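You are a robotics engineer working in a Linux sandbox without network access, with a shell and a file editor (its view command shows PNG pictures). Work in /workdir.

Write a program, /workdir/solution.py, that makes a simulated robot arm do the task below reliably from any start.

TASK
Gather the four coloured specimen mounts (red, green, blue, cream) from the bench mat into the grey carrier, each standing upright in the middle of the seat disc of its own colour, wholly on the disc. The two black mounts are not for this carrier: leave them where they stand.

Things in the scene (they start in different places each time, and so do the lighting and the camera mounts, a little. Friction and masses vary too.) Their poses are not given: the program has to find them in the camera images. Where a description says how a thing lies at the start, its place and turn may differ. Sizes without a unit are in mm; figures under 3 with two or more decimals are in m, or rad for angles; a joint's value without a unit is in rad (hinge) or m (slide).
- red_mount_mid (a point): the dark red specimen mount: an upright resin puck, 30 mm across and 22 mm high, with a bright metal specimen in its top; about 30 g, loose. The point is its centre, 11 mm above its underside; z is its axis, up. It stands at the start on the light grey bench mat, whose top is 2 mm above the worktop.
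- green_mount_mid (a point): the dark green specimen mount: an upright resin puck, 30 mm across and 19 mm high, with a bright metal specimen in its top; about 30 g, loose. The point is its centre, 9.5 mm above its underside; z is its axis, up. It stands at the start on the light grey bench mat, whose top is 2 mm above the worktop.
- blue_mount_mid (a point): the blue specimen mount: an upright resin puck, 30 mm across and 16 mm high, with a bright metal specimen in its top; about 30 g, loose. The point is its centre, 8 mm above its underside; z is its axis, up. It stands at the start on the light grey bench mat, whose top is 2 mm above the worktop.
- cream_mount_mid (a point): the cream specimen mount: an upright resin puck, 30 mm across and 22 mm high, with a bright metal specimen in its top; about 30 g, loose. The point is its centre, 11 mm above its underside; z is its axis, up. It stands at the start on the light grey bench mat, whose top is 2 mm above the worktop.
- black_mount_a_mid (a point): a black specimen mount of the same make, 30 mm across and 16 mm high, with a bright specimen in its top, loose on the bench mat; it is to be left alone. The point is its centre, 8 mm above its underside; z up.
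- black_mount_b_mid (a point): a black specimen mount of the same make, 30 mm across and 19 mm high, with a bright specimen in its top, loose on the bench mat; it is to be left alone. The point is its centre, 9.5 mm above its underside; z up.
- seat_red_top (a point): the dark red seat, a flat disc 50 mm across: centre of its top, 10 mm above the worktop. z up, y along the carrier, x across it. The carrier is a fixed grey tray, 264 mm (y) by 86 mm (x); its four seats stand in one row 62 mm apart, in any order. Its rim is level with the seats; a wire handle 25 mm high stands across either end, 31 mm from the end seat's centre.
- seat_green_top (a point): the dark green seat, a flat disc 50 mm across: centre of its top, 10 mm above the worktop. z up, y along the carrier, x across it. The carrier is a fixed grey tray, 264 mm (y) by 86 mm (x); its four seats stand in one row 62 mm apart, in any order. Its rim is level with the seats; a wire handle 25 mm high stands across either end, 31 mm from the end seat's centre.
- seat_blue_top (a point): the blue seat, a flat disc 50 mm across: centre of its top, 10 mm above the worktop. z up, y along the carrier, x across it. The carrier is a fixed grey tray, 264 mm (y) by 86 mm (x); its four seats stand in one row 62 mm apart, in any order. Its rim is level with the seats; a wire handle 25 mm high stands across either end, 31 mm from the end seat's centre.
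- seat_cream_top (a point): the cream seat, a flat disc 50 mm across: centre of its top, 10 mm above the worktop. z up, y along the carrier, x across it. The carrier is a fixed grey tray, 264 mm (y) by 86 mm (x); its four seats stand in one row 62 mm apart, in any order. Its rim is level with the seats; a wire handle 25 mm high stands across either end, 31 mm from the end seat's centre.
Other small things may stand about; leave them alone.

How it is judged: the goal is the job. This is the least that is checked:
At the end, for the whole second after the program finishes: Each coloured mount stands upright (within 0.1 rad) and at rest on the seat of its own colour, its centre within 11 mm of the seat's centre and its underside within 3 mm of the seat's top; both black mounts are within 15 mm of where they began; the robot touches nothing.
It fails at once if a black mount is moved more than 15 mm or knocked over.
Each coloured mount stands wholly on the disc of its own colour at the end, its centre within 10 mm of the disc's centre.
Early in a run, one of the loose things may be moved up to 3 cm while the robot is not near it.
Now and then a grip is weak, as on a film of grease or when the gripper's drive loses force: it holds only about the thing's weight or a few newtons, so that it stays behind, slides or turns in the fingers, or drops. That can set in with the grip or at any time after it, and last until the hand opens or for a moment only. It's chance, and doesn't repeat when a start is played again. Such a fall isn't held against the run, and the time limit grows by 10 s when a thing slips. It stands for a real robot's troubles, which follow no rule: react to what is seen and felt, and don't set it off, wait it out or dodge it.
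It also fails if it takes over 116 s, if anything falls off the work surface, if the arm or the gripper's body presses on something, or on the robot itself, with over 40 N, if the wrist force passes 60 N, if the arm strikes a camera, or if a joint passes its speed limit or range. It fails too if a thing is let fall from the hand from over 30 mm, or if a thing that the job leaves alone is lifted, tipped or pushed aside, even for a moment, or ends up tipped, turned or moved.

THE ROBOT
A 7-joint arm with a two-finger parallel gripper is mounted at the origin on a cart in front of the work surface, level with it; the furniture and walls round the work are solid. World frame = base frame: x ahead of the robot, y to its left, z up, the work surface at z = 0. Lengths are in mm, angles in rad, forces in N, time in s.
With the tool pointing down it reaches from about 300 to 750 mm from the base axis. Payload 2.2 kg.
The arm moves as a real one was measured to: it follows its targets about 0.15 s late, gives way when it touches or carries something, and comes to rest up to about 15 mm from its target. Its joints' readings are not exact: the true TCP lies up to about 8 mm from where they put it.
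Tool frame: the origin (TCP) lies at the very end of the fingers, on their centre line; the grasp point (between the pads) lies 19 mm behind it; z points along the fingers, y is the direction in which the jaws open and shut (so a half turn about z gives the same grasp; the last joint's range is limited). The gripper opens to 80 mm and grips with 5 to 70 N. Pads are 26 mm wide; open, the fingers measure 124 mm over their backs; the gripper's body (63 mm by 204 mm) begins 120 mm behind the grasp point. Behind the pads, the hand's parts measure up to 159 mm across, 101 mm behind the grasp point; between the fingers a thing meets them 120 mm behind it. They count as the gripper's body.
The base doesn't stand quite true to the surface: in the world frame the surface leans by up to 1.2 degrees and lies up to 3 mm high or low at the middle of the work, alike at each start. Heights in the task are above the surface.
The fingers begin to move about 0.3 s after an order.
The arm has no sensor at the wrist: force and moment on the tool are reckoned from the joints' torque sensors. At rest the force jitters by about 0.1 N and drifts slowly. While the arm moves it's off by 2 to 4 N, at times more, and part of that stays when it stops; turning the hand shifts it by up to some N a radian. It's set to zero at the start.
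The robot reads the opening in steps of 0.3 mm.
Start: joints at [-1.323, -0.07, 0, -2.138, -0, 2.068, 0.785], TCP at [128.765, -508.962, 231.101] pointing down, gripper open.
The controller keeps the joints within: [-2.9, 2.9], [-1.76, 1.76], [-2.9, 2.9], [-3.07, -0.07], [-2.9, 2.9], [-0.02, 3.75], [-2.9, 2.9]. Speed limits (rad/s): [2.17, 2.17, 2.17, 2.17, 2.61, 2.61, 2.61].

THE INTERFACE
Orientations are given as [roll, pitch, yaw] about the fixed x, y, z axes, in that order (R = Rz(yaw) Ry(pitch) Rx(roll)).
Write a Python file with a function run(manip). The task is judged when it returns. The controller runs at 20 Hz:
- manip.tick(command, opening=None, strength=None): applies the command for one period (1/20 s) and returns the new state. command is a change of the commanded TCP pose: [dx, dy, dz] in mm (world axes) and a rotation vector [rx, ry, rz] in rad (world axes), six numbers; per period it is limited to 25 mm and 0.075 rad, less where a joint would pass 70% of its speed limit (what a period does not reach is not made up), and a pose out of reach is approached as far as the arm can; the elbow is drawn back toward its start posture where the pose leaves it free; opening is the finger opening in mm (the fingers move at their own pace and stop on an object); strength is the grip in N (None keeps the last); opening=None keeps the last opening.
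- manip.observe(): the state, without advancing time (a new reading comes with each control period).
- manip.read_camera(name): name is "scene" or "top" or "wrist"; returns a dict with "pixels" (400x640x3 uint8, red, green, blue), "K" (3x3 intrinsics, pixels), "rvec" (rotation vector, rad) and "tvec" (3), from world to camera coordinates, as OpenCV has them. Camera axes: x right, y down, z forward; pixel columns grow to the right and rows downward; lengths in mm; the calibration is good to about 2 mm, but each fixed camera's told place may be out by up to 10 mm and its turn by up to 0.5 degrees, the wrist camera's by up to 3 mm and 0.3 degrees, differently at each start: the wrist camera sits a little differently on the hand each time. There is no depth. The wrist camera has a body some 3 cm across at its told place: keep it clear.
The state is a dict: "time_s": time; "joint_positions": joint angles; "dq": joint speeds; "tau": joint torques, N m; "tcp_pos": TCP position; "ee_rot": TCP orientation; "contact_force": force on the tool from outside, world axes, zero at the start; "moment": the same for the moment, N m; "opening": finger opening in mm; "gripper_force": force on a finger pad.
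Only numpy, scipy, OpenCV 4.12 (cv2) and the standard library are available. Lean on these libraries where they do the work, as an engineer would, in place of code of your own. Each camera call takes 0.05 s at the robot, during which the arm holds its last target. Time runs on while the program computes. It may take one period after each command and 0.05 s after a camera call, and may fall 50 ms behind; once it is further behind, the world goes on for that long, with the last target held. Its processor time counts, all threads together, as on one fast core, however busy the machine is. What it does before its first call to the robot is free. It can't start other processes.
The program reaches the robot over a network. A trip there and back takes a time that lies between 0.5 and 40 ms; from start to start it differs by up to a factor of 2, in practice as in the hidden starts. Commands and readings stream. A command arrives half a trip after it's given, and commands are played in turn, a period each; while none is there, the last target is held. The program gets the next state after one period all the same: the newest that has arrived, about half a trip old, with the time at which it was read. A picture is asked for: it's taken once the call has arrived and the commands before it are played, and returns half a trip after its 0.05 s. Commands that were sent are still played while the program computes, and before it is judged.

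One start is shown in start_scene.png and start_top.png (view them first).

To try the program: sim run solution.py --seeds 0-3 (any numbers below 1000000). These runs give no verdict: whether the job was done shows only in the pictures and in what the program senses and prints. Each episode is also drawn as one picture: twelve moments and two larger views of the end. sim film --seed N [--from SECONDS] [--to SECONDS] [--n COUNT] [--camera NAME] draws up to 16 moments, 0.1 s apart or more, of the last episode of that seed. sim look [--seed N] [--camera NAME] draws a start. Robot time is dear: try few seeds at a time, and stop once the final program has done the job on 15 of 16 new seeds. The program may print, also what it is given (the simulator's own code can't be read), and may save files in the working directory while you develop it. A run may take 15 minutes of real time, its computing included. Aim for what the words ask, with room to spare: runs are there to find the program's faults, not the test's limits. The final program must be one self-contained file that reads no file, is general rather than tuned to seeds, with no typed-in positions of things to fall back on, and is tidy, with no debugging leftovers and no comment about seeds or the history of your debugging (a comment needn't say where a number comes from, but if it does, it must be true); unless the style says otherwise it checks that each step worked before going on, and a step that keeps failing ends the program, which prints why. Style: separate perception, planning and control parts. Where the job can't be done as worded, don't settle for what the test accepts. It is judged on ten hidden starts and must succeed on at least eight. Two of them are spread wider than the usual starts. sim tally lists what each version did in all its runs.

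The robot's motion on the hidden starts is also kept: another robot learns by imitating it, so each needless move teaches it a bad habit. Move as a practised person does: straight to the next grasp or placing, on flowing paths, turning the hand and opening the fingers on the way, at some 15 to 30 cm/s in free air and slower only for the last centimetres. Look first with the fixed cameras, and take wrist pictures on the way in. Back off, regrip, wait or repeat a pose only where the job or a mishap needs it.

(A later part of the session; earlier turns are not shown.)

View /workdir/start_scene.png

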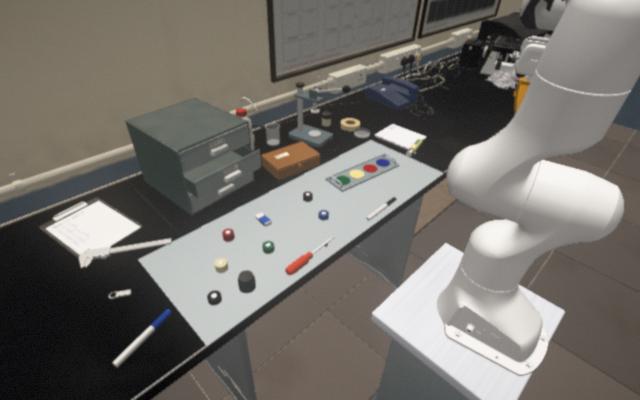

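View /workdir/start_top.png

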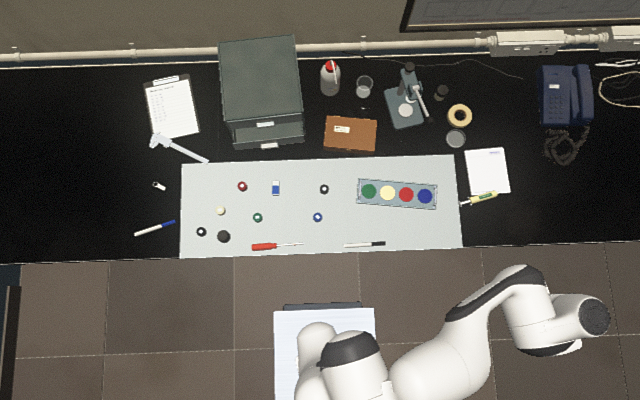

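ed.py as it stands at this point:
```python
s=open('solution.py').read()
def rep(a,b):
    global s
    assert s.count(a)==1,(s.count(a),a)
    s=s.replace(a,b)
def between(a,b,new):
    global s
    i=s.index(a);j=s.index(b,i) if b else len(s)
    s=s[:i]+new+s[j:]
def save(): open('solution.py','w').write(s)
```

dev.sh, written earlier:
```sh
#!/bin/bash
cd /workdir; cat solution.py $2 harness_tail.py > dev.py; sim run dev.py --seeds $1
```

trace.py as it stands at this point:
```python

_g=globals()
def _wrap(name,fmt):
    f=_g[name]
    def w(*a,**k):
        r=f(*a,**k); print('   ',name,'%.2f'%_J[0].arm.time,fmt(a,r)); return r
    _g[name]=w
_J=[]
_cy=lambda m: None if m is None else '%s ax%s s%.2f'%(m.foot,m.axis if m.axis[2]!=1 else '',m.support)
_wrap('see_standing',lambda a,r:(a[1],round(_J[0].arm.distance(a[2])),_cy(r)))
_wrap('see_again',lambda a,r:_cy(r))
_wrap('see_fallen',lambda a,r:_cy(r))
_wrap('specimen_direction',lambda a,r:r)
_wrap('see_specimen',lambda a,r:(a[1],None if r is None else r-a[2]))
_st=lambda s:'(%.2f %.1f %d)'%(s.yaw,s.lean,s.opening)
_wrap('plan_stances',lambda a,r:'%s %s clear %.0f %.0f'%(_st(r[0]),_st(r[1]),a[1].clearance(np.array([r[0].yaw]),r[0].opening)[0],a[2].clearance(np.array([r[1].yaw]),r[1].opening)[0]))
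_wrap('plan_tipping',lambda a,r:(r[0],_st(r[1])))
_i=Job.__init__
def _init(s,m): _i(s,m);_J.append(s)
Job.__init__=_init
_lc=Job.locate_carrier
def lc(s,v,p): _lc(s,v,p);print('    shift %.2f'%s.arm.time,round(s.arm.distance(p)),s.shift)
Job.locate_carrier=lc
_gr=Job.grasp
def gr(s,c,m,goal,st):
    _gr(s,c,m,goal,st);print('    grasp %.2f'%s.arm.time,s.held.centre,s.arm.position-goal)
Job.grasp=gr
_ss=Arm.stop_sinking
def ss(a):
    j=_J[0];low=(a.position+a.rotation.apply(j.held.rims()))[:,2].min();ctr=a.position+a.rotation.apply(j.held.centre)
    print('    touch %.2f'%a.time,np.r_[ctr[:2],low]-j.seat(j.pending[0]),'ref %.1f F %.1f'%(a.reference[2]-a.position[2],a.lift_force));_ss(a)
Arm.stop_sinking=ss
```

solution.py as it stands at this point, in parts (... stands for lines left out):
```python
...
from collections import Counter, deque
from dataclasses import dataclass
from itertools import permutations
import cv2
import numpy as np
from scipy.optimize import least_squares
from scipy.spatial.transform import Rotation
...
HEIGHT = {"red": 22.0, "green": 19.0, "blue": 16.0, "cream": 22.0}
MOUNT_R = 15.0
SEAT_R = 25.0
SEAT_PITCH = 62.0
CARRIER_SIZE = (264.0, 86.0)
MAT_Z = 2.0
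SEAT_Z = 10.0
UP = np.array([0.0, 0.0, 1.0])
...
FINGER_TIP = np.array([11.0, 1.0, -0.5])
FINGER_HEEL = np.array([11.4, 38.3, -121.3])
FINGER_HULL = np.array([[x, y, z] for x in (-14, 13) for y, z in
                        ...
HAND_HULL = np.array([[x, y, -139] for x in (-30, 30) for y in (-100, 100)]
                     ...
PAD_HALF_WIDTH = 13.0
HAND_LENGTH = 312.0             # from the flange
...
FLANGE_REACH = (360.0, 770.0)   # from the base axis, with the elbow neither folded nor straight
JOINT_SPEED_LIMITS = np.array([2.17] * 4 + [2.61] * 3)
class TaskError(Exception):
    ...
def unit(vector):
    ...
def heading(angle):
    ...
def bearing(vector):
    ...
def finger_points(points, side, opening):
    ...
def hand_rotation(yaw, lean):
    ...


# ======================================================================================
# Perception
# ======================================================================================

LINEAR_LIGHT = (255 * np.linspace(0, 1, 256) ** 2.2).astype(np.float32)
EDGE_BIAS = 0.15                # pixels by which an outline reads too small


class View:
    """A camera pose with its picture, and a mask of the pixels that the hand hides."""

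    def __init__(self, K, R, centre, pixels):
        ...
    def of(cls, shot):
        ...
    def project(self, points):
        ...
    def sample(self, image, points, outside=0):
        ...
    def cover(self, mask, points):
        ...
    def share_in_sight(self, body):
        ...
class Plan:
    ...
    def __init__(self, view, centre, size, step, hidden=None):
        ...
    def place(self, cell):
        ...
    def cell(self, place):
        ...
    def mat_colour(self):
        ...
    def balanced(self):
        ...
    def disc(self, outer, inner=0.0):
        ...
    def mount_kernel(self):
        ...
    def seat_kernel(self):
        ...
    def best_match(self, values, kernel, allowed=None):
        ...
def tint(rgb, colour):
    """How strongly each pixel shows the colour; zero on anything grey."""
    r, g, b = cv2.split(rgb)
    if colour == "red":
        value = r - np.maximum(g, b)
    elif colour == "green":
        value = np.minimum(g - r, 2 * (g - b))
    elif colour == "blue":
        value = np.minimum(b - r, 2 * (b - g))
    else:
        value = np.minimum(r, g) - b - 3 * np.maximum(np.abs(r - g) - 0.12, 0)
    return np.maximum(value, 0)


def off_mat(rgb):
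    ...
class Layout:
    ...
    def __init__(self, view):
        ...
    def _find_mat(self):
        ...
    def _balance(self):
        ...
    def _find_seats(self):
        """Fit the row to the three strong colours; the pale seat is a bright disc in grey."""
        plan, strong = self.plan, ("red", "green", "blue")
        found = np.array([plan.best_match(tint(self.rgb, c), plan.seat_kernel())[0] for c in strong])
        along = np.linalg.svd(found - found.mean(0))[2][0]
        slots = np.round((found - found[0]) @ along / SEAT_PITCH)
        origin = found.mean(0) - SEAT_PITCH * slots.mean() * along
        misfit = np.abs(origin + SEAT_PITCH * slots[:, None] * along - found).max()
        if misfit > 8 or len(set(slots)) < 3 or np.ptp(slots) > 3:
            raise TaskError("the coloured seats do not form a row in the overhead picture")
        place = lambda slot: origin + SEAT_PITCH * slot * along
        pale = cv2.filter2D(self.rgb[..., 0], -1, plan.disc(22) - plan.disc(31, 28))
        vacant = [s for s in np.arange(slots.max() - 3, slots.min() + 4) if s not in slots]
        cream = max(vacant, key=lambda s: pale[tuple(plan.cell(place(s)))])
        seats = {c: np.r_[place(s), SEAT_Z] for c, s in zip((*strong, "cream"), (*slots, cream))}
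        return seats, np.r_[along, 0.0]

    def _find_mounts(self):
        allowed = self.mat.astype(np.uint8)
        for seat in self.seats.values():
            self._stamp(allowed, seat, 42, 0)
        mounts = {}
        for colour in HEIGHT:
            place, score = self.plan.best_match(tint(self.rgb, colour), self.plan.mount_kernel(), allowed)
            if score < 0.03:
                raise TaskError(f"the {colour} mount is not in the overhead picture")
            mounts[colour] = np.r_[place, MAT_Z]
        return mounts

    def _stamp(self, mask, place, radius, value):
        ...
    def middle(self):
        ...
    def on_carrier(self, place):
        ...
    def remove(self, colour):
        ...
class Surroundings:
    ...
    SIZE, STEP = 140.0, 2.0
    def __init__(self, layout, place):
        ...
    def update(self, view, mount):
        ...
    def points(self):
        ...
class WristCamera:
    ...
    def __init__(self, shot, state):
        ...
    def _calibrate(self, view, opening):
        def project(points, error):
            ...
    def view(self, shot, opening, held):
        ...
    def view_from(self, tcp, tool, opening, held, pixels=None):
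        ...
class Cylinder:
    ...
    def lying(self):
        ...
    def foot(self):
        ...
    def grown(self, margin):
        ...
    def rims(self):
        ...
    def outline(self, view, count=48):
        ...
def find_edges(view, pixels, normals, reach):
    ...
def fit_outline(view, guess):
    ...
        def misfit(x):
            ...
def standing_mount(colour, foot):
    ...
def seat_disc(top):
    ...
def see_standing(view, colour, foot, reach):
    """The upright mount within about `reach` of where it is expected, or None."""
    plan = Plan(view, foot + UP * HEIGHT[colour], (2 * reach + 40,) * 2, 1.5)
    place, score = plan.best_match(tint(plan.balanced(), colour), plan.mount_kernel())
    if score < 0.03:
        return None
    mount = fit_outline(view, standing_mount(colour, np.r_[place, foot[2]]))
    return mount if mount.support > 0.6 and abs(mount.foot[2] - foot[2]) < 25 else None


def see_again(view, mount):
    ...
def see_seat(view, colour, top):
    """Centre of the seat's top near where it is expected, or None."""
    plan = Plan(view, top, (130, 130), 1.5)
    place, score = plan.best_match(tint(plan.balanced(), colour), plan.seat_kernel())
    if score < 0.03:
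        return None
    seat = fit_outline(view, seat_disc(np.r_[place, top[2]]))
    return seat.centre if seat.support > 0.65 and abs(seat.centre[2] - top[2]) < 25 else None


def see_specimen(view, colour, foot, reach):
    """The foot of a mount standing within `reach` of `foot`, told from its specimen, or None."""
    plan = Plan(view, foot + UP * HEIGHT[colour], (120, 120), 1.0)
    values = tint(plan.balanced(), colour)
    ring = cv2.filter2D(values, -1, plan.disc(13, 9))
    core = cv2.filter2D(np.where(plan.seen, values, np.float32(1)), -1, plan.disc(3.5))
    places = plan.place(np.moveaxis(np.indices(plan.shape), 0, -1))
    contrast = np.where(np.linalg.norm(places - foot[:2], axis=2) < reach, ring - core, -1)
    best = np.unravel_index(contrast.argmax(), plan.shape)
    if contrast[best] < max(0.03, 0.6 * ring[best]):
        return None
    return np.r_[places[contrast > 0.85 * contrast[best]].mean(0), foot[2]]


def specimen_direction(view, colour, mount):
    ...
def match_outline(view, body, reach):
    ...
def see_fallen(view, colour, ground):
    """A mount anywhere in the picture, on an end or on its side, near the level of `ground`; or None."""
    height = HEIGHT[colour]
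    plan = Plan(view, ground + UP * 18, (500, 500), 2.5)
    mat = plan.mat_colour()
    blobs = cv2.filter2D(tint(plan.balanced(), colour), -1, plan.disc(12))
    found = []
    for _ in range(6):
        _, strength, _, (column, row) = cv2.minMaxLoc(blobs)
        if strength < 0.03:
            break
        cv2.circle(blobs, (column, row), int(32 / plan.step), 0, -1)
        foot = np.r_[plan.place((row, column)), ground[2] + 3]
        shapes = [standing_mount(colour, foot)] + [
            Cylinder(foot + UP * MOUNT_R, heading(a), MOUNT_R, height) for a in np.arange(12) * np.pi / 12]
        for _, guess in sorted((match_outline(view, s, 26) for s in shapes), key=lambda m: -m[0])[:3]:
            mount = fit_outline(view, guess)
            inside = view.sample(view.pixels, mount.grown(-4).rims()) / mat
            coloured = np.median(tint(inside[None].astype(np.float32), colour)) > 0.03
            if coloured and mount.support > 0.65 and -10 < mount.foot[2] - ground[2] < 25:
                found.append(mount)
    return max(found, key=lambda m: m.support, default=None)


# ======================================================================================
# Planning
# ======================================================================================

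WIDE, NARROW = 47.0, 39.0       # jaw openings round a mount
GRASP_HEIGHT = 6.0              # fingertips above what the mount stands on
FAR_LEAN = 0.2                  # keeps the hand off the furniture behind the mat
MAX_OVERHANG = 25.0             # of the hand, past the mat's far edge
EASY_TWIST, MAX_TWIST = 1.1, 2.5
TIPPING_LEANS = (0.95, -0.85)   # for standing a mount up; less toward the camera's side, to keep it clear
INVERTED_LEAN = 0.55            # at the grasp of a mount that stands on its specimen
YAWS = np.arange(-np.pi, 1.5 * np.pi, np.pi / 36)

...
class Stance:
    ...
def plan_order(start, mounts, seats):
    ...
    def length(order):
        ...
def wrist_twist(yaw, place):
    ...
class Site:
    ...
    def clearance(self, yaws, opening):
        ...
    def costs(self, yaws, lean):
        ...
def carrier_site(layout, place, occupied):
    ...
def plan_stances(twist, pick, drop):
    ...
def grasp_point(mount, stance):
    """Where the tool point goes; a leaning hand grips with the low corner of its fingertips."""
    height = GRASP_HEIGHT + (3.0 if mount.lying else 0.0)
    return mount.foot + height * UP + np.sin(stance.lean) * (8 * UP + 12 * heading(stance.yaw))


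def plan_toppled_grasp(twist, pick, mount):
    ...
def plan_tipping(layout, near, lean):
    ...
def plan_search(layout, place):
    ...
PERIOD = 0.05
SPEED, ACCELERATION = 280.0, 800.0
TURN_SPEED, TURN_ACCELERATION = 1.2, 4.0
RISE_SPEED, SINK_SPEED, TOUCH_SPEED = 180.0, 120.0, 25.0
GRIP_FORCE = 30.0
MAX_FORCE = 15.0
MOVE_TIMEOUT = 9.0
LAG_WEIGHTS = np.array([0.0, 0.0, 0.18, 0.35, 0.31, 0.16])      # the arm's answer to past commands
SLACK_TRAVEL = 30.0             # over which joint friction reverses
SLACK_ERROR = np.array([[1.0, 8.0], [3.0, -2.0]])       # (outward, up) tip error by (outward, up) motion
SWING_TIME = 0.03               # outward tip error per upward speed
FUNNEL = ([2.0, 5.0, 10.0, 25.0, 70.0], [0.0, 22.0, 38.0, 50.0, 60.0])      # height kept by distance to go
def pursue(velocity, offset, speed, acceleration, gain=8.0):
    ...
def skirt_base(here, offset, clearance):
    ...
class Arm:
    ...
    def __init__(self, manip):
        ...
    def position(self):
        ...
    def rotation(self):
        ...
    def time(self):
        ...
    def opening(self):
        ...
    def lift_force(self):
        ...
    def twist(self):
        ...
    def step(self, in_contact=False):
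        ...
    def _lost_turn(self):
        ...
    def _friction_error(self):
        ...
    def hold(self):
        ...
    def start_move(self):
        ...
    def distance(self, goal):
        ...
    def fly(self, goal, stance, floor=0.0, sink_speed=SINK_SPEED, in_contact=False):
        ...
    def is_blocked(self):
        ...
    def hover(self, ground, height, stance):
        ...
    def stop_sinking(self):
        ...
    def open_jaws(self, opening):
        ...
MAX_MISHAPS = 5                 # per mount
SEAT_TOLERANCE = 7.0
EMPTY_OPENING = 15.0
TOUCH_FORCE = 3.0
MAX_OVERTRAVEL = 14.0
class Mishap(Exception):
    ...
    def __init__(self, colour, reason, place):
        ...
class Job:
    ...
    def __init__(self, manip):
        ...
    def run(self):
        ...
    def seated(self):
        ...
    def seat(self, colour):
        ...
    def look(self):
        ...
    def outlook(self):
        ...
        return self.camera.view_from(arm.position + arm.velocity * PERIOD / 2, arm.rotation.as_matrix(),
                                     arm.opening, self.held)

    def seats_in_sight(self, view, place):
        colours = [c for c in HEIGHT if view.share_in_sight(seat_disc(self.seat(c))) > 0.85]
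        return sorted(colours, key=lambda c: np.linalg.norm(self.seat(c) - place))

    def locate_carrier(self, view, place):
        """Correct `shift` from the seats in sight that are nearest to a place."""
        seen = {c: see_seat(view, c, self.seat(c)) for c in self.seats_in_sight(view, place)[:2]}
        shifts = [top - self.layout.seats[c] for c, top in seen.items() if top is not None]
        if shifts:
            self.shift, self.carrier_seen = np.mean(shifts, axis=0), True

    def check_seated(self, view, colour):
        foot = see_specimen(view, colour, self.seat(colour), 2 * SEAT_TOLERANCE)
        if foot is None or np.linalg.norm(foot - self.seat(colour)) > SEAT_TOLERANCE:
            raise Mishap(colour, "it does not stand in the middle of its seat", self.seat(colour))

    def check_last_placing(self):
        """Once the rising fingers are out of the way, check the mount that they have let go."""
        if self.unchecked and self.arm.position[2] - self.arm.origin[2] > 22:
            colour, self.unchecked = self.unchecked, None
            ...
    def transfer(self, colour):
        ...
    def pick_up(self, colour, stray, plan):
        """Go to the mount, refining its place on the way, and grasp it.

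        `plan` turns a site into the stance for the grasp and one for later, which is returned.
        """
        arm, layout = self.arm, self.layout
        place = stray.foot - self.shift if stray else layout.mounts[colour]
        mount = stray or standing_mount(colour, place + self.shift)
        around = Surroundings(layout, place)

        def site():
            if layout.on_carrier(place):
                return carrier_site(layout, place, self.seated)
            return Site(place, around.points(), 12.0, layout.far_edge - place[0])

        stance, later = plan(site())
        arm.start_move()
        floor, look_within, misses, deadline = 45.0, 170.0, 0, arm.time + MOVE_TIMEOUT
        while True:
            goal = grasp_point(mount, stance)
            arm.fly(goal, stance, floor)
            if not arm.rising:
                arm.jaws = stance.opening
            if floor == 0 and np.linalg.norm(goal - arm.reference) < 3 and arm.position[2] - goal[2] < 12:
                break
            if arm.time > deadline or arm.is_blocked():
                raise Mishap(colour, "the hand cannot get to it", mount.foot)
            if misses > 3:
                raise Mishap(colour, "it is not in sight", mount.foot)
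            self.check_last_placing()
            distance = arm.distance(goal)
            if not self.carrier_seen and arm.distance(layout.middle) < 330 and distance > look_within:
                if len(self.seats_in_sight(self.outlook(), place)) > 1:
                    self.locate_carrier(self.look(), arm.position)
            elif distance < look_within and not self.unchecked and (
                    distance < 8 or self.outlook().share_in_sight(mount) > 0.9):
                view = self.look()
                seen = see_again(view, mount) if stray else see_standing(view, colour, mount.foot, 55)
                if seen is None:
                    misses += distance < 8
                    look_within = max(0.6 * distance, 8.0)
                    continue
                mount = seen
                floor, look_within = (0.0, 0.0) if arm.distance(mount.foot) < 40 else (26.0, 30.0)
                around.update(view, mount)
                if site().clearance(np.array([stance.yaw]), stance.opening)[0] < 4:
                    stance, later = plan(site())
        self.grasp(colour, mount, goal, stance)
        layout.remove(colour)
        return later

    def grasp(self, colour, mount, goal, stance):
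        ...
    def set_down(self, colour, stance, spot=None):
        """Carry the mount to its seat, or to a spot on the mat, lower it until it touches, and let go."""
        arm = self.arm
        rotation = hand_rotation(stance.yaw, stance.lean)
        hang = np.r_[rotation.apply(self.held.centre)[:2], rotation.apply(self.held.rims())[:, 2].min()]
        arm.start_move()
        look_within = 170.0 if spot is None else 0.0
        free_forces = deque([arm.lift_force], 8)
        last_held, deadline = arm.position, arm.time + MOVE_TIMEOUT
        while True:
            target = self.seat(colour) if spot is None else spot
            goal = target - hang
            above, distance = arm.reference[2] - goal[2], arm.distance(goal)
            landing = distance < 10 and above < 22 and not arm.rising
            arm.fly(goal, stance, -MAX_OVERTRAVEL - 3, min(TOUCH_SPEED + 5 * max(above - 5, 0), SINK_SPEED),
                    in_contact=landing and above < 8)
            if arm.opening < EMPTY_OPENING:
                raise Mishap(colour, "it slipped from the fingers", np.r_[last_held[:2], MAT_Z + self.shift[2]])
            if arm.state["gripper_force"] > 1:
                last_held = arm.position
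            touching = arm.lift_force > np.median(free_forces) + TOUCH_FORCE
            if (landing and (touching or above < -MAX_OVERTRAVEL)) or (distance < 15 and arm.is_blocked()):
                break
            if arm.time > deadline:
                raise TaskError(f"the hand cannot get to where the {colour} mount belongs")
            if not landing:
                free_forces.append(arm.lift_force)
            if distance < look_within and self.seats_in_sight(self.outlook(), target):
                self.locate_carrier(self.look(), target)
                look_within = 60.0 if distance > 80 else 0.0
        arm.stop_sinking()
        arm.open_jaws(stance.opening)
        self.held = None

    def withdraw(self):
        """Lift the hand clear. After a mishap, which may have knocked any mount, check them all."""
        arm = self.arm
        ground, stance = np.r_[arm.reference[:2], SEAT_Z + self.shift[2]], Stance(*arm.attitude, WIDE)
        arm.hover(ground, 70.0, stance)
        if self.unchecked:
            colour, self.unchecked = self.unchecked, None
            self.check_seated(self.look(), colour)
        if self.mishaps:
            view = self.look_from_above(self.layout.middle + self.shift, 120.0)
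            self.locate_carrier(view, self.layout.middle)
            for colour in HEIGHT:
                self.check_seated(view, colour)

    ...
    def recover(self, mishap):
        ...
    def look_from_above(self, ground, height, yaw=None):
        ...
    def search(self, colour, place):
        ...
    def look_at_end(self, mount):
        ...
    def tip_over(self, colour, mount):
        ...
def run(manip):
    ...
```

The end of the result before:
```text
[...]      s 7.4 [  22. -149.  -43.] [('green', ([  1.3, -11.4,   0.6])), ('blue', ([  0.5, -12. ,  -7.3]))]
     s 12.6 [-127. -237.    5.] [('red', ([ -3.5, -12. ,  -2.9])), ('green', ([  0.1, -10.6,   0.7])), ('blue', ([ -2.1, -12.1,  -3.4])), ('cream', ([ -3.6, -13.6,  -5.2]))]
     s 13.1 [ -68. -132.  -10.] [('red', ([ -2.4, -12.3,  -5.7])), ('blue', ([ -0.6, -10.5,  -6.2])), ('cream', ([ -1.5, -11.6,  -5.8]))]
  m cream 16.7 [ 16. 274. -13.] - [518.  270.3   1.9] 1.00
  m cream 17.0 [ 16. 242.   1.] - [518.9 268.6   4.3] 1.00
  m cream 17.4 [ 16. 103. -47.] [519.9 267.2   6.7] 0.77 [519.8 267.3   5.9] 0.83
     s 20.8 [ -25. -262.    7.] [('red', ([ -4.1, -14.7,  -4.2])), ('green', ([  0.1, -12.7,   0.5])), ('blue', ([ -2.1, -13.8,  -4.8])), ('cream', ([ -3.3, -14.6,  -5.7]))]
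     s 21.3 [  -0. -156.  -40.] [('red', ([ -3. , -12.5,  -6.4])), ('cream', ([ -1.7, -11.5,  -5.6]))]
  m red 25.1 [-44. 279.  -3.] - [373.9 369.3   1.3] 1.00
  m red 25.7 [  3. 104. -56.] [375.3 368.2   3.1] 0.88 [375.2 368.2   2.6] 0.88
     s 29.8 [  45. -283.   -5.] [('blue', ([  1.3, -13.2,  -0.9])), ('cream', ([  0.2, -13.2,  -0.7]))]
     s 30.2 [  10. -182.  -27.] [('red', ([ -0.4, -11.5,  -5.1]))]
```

```bash
cd /workdir; python3 - <<'E'
from ed import *
rep("        value = r - np.maximum(g, b)\n","        value = r - np.maximum(g, b) - np.maximum(g - b, 0)\n")
rep('''def see_specimen(''','''def fit_carrier_shift(view, tops, expected, shift, trust):
    """How far the seats lie from where they are expected, given the shift known so far.

    A seat's direction from the camera is far surer than its distance, so with two or more
    seats their known spacing sets the depth.
    """
    rows, values = [trust * np.eye(3)], [trust * shift]
    for colour, top in tops.items():
        ray = unit(top - view.centre)
        weight = np.eye(3) - 0.85 * np.outer(ray, ray)
        rows.append(weight)
        values.append(weight @ (top - expected[colour]))
    return np.linalg.lstsq(np.vstack(rows), np.hstack(values), rcond=None)[0]


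def see_specimen(''')
between("    def locate_carrier(","    def check_seated",'''    def locate_carrier(self, view, place):
        """Correct `shift` from the seats in sight that are nearest to a place; tell if any was found."""
        seen = {c: see_seat(view, c, self.seat(c)) for c in self.seats_in_sight(view, place)[:2]}
        tops = {c: top for c, top in seen.items() if top is not None}
        if tops:
            trust = 0.15 if self.carrier_seen else 0.02
            self.shift = fit_carrier_shift(view, tops, self.layout.seats, self.shift, trust)
            self.carrier_seen = True
        return bool(tops)

''')
rep('''            if not self.carrier_seen and arm.distance(layout.middle) < 330 and distance > look_within:
                if len(self.seats_in_sight(self.outlook(), place)) > 1:
                    self.locate_carrier(self.look(), arm.position)
''','''            if glance and distance > look_within and abs(arm.position[1] - layout.middle[1]) < 60:
                if len(self.seats_in_sight(self.outlook(), place)) > 1:
                    self.locate_carrier(self.look(), arm.position)
                    glance = False
''')
rep('''        arm.start_move()
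        floor, look''','''        arm.start_move()
        glance = not self.carrier_seen      # at the carrier, in passing
        floor, look''')
rep('''                self.locate_carrier(self.look(), target)
                look_within = 60.0 if distance > 80 else 0.0
''','''                found = self.locate_carrier(self.look(), target)
                look_within = 0.0 if distance < (80 if found else 15) else min(0.5 * distance, 60.0)
''')
rep('''    def check_seated(self, view, colour):
''','''    def check_seated(self, view, colour):
        self.locate_carrier(view, self.seat(colour))
''')
rep('''            self.locate_carrier(view, self.layout.middle)
''','')
rep('''GRASP_HEIGHT + (3.0 if mount.lying else 0.0)''','''min(GRASP_HEIGHT + mount.centre[2] - mount.foot[2] - 8, GRASP_HEIGHT + 3)''')
rep('''    height = min(GRASP_HEIGHT + mount.centre[2] - mount.foot[2] - 8, GRASP_HEIGHT + 3)
''','''    height = min(mount.centre[2] - mount.foot[2] - GRASP_DEPTH, MAX_GRASP_HEIGHT)
''')
rep("GRASP_HEIGHT = 6.0              # fingertips above what the mount stands on\n","GRASP_DEPTH = 2.0               # fingertips below the mount's centre\nMAX_GRASP_HEIGHT = 9.0          # fingertips above what the mount stands on\n")
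rep('''plan.mount_kernel())
    if score < 0.03:''','''plan.mount_kernel())
    if score < MIN_TINT[colour]:''')
rep('''            if score < 0.03:
                raise''','''            if score < MIN_TINT[colour]:
                raise''')
rep('''plan.seat_kernel())
    if score < 0.03:''','''plan.seat_kernel())
    if score < MIN_TINT[colour]:''')
rep("if strength < 0.03:","if strength < MIN_TINT[colour]:")
rep("colour)) > 0.03\n","colour)) > 0.6 * MIN_TINT[colour]\n")
rep("EDGE_BIAS = 0.15",'MIN_TINT = {"red": 0.08, "green": 0.04, "blue": 0.07, "cream": 0.03}\nEDGE_BIAS = 0.15')
save()
t=open('trace.py').read()
t=t.replace("def lc(s,v,p): _lc(s,v,p);print('    shift %.2f'%s.arm.time,round(s.arm.distance(p)),s.shift)","def lc(s,v,p):\n    r=_lc(s,v,p);print('    shift %.2f'%s.arm.time,round(s.arm.distance(p)),s.shift,'' if r else 'NONE');return r")
open('trace.py','w').write(t)
E
cat trace.py > fall.py; cat >> fall.py <<'E'
# development only: let go of each mount once, in mid-carry
_fly=Arm.fly; _did=set()
def fly(a,goal,st,*r,**k):
    j=_J[0]
    if j.held and j.pending[0] not in _did and not a.rising and a.distance(goal)<(60,220,130,300)[len(_did)] and len(_did)<3:
        _did.add(j.pending[0]); a.jaws=34.; a._t=a.time
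    if j.held and getattr(a,'_t',None) and a.time>a._t+.12: a.jaws=0.; a._t=None
    _fly(a,goal,st,*r,**k)
Arm.fly=fly
E
./dev.sh 16,17 fall.py | sed 's/np.float64//g; s/array//g'
```

```text
seed 16: ran (29.15 s, 7.22 s of it while the program computed)
  peaks (forces smoothed over 0.04 s; joint_speed as a share of its limit): {'wrist_N': 14.91, 'joint_speed': 0.37}
  printed:
        plan_stances 0.18 (0.61 0.0 47) (-0.61 0.0 47) clear 21 50
        shift 1.38 0 [ 5.27 -0.04 -1.57] 
        see_standing 3.29 ('cream', 161, '[376.07 366.79  -1.13] ax s0.98')
        see_standing 3.95 ('cream', 27, '[376.93 367.63   4.08] ax s0.98')
        grasp 5.16 [-3.16 -0.   -3.83] [ 3.23  0.79 -1.89]
        shift 7.31 153 [ 8.86  3.82 -0.96] 
        shift 7.83 37 [ 9.03  4.47 -0.44] 
    cream mount: it slipped from the fingers; looking for it
        see_standing 9.44 ('cream', 30, None)
        see_fallen 9.44 [ 551.64 -201.62   10.1 ] ax s0.90
        see_fallen 11.28 None
        see_standing 13.18 ('cream', 31, None)
        see_fallen 13.18 [ 551.14 -203.18   11.49] ax s0.88
        see_fallen 14.97 None
        see_standing 17.29 ('cream', 36, None)
        see_fallen 17.29 None
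        see_standing 20.02 ('cream', 38, None)
        see_fallen 20.02 [ 551.55 -203.95   12.94] ax s0.69
        see_fallen 22.50 None
        see_standing 26.14 ('cream', 39, None)
        see_fallen 26.14 None
    Stopped: the cream mount cannot be found
    log 46310
seed 17: ran (73.25 s, 12.73 s of it while the program computed)
  peaks (forces smoothed over 0.04 s; joint_speed as a share of its limit): {'wrist_N': 19.31, 'joint_speed': 0.68}
  printed:
        plan_stances 0.17 (-0.35 0.0 47) (-1.48 0.0 47) clear 47 11
        shift 1.52 0 [  6.91 -15.51   3.69] 
        see_standing 2.33 ('cream', 164, '[423.25  81.44  -3.3 ] ax s0.92')
        see_standing 2.98 ('cream', 24, '[423.48  81.2    0.09] ax s0.79')
        grasp 4.14 [-1.62  0.   -2.76] [ 1.62 -0.11 -0.8 ]
        shift 4.94 145 [ 12.5  -11.21  -0.92] 
        shift 5.41 47 [ 13.06 -10.62  -1.57] 
    cream mount: it slipped from the fingers; looking for it
        see_standing 7.12 ('cream', 31, None)
        see_fallen 7.12 [ 474.22 -121.77    8.38] ax s0.77
        see_fallen 8.68 None
        see_standing 10.72 ('cream', 30, None)
        see_fallen 10.72 [ 473.88 -122.9     6.05] ax s0.85
        see_fallen 12.73 [ 474.39 -122.04    8.19] ax s0.73
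        specimen_direction 12.73 [0. 0. 1.]
        plan_stances 12.73 (-1.31 0.0 47) (-1.48 0.0 47) clear 15 11
        see_again 13.80 None
        see_again 13.91 [ 474.3  -119.61    2.85] ax s0.56
        grasp 15.12 [-0.32  0.    0.04] [ 0.34 -0.24  2.03]
        shift 15.17 14 [13.46 -9.99 -1.71] 
        touch 16.77 [ 1.25 -0.42 -5.38] ref -6.5 F 12.4
        plan_stances 17.18 (-0.70 0.0 47) (-0.96 0.0 47) clear 15 21
        shift 17.62 5 [13.72 -9.91 -1.57] 
        see_specimen 17.62 ('cream', ([ 1.47, -0.53,  0.  ]))
        see_standing 18.53 ('red', 15, '[552.34  44.55   5.39] ax s0.92')
        grasp 19.70 [-1.31  0.   -0.47] [ 1.43 -0.35  1.5 ]
        shift 20.55 147 [13.44 -9.81  1.29] 
    red mount: it slipped from the fingers; looking for it
        see_standing 22.31 ('red', 32, None)
        see_fallen 22.31 [ 545.2  -150.79    5.67] ax s0.85
        see_fallen 24.32 [ 546.13 -152.28    6.74] ax s0.85
        specimen_direction 24.32 [-0. -0. -1.]
        see_again 24.93 [ 546.2  -152.45    7.13] ax[ 0.  0. -1.] s0.85
        grasp 29.63 [-4.82  0.   -0.86] [ 0.89 -4.31 -0.49]
        plan_tipping 29.63 (([512.,  52.,   2.]), '(1.57 -0.8 47)')
        touch 32.53 [ 48.82 213.59  -6.  ] ref 0.6 F 9.3
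        see_standing 34.43 ('red', 31, None)
        see_fallen 34.43 [531.41  32.13   4.4 ] ax[-0.01  1.    0.  ] s1.00
        see_fallen 36.08 [531.26  31.93   3.82] ax[-0.  1.  0.] s1.00
        specimen_direction 36.08 [ 0. -1. -0.]
        see_again 36.68 [531.32  31.9    3.4 ] ax[ 0.01 -1.    0.  ] s1.00
        grasp 37.94 [-0.21 -0.   -8.33] [ 2.85  0.4  -2.38]
        plan_tipping 37.94 (([512.,  52.,   2.]), '(1.57 -0.8 47)')
        touch 39.44 [ 47.04 217.57  -6.76] ref 3.1 F 13.4
        see_standing 41.29 ('red', 31, '[530.88  48.51   5.12] ax s1.00')
        see_specimen 41.29 ('red', ([-0.1 ,  0.32,  0.  ]))
        plan_stances 41.29 (0.79 0.0 47) (-0.00 0.0 47) clear 35 15
        see_again 41.41 [530.79  48.52   5.45] ax s1.00
        grasp 43.12 [-1.35 -0.   -3.52] [ 2.62 -0.52 -1.53]
        shift 44.22 79 [13.76 -7.21  4.64] 
        shift 44.43 39 [13.91 -7.34  5.4 ] 
        touch 45.74 [ 2.6  -0.89 -3.56] ref -6.2 F 9.2
        plan_stances 46.14 (0.52 0.0 47) (-0.52 0.0 47) clear 36 13
        shift 46.59 5 [14.25 -7.85  4.58] 
        see_specimen 46.59 ('red', ([ 3.46, -0.11,  0.  ]))
        see_standing 47.85 ('blue', 167, '[551.6  305.44   2.24] ax s1.00')
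        see_standing 48.57 ('blue', 28, '[552.26 305.54   8.28] ax s1.00')
        grasp 49.83 [-0.19 -0.   -0.35] [ 0.91 -1.07  1.64]
        shift 51.77 156 [14.06 -7.56  4.81] 
        shift 52.29 47 [ 13.14 -10.59   2.11] 
    blue mount: it slipped from the fingers; looking for it
        see_standing 53.65 ('blue', 30, '[ 453.88 -242.39   14.87] ax s0.81')
        see_specimen 53.65 ('blue', ([-1.  , -0.37,  0.  ]))
        plan_stances 53.65 (-0.70 0.0 47) (-0.70 0.0 47) clear 24 15
        see_again 53.76 [ 453.84 -242.3    15.18] ax s0.77
        see_again 54.38 [ 454.65 -244.52   19.82] ax s0.81
    blue mount: the fingers get no hold on it; looking for it
        see_standing 56.53 ('blue', 33, None)
        see_fallen 56.53 [ 453.53 -256.62   21.94] ax s0.75
        see_fallen 58.23 [ 453.55 -257.43   15.34] ax s0.71
        specimen_direction 58.23 [0. 0. 1.]
        plan_stances 58.23 (-0.79 0.0 47) (-0.79 0.0 47) clear 38 17
        see_again 59.29 [ 453.61 -257.31   14.38] ax s0.75
    blue mount: the fingers get no hold on it; looking for it
        see_standing 61.55 ('blue', 34, None)
        see_fallen 61.55 None
        see_standing 63.29 ('blue', 37, None)
        see_fallen 63.29 None
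        see_standing 65.08 ('blue', 38, None)
        see_fallen 65.08 None
        see_standing 67.77 ('blue', 35, None)
        see_fallen 67.77 None
        see_standing 70.32 ('blue', 38, None)
        see_fallen 70.32 None
    Stopped: the blue mount cannot be found
    log 52692
seed 16 drawn, picture: /workdir/pics/film_28_16.png
seed 17 drawn, picture: /workdir/pics/film_28_17.png
2 run
```

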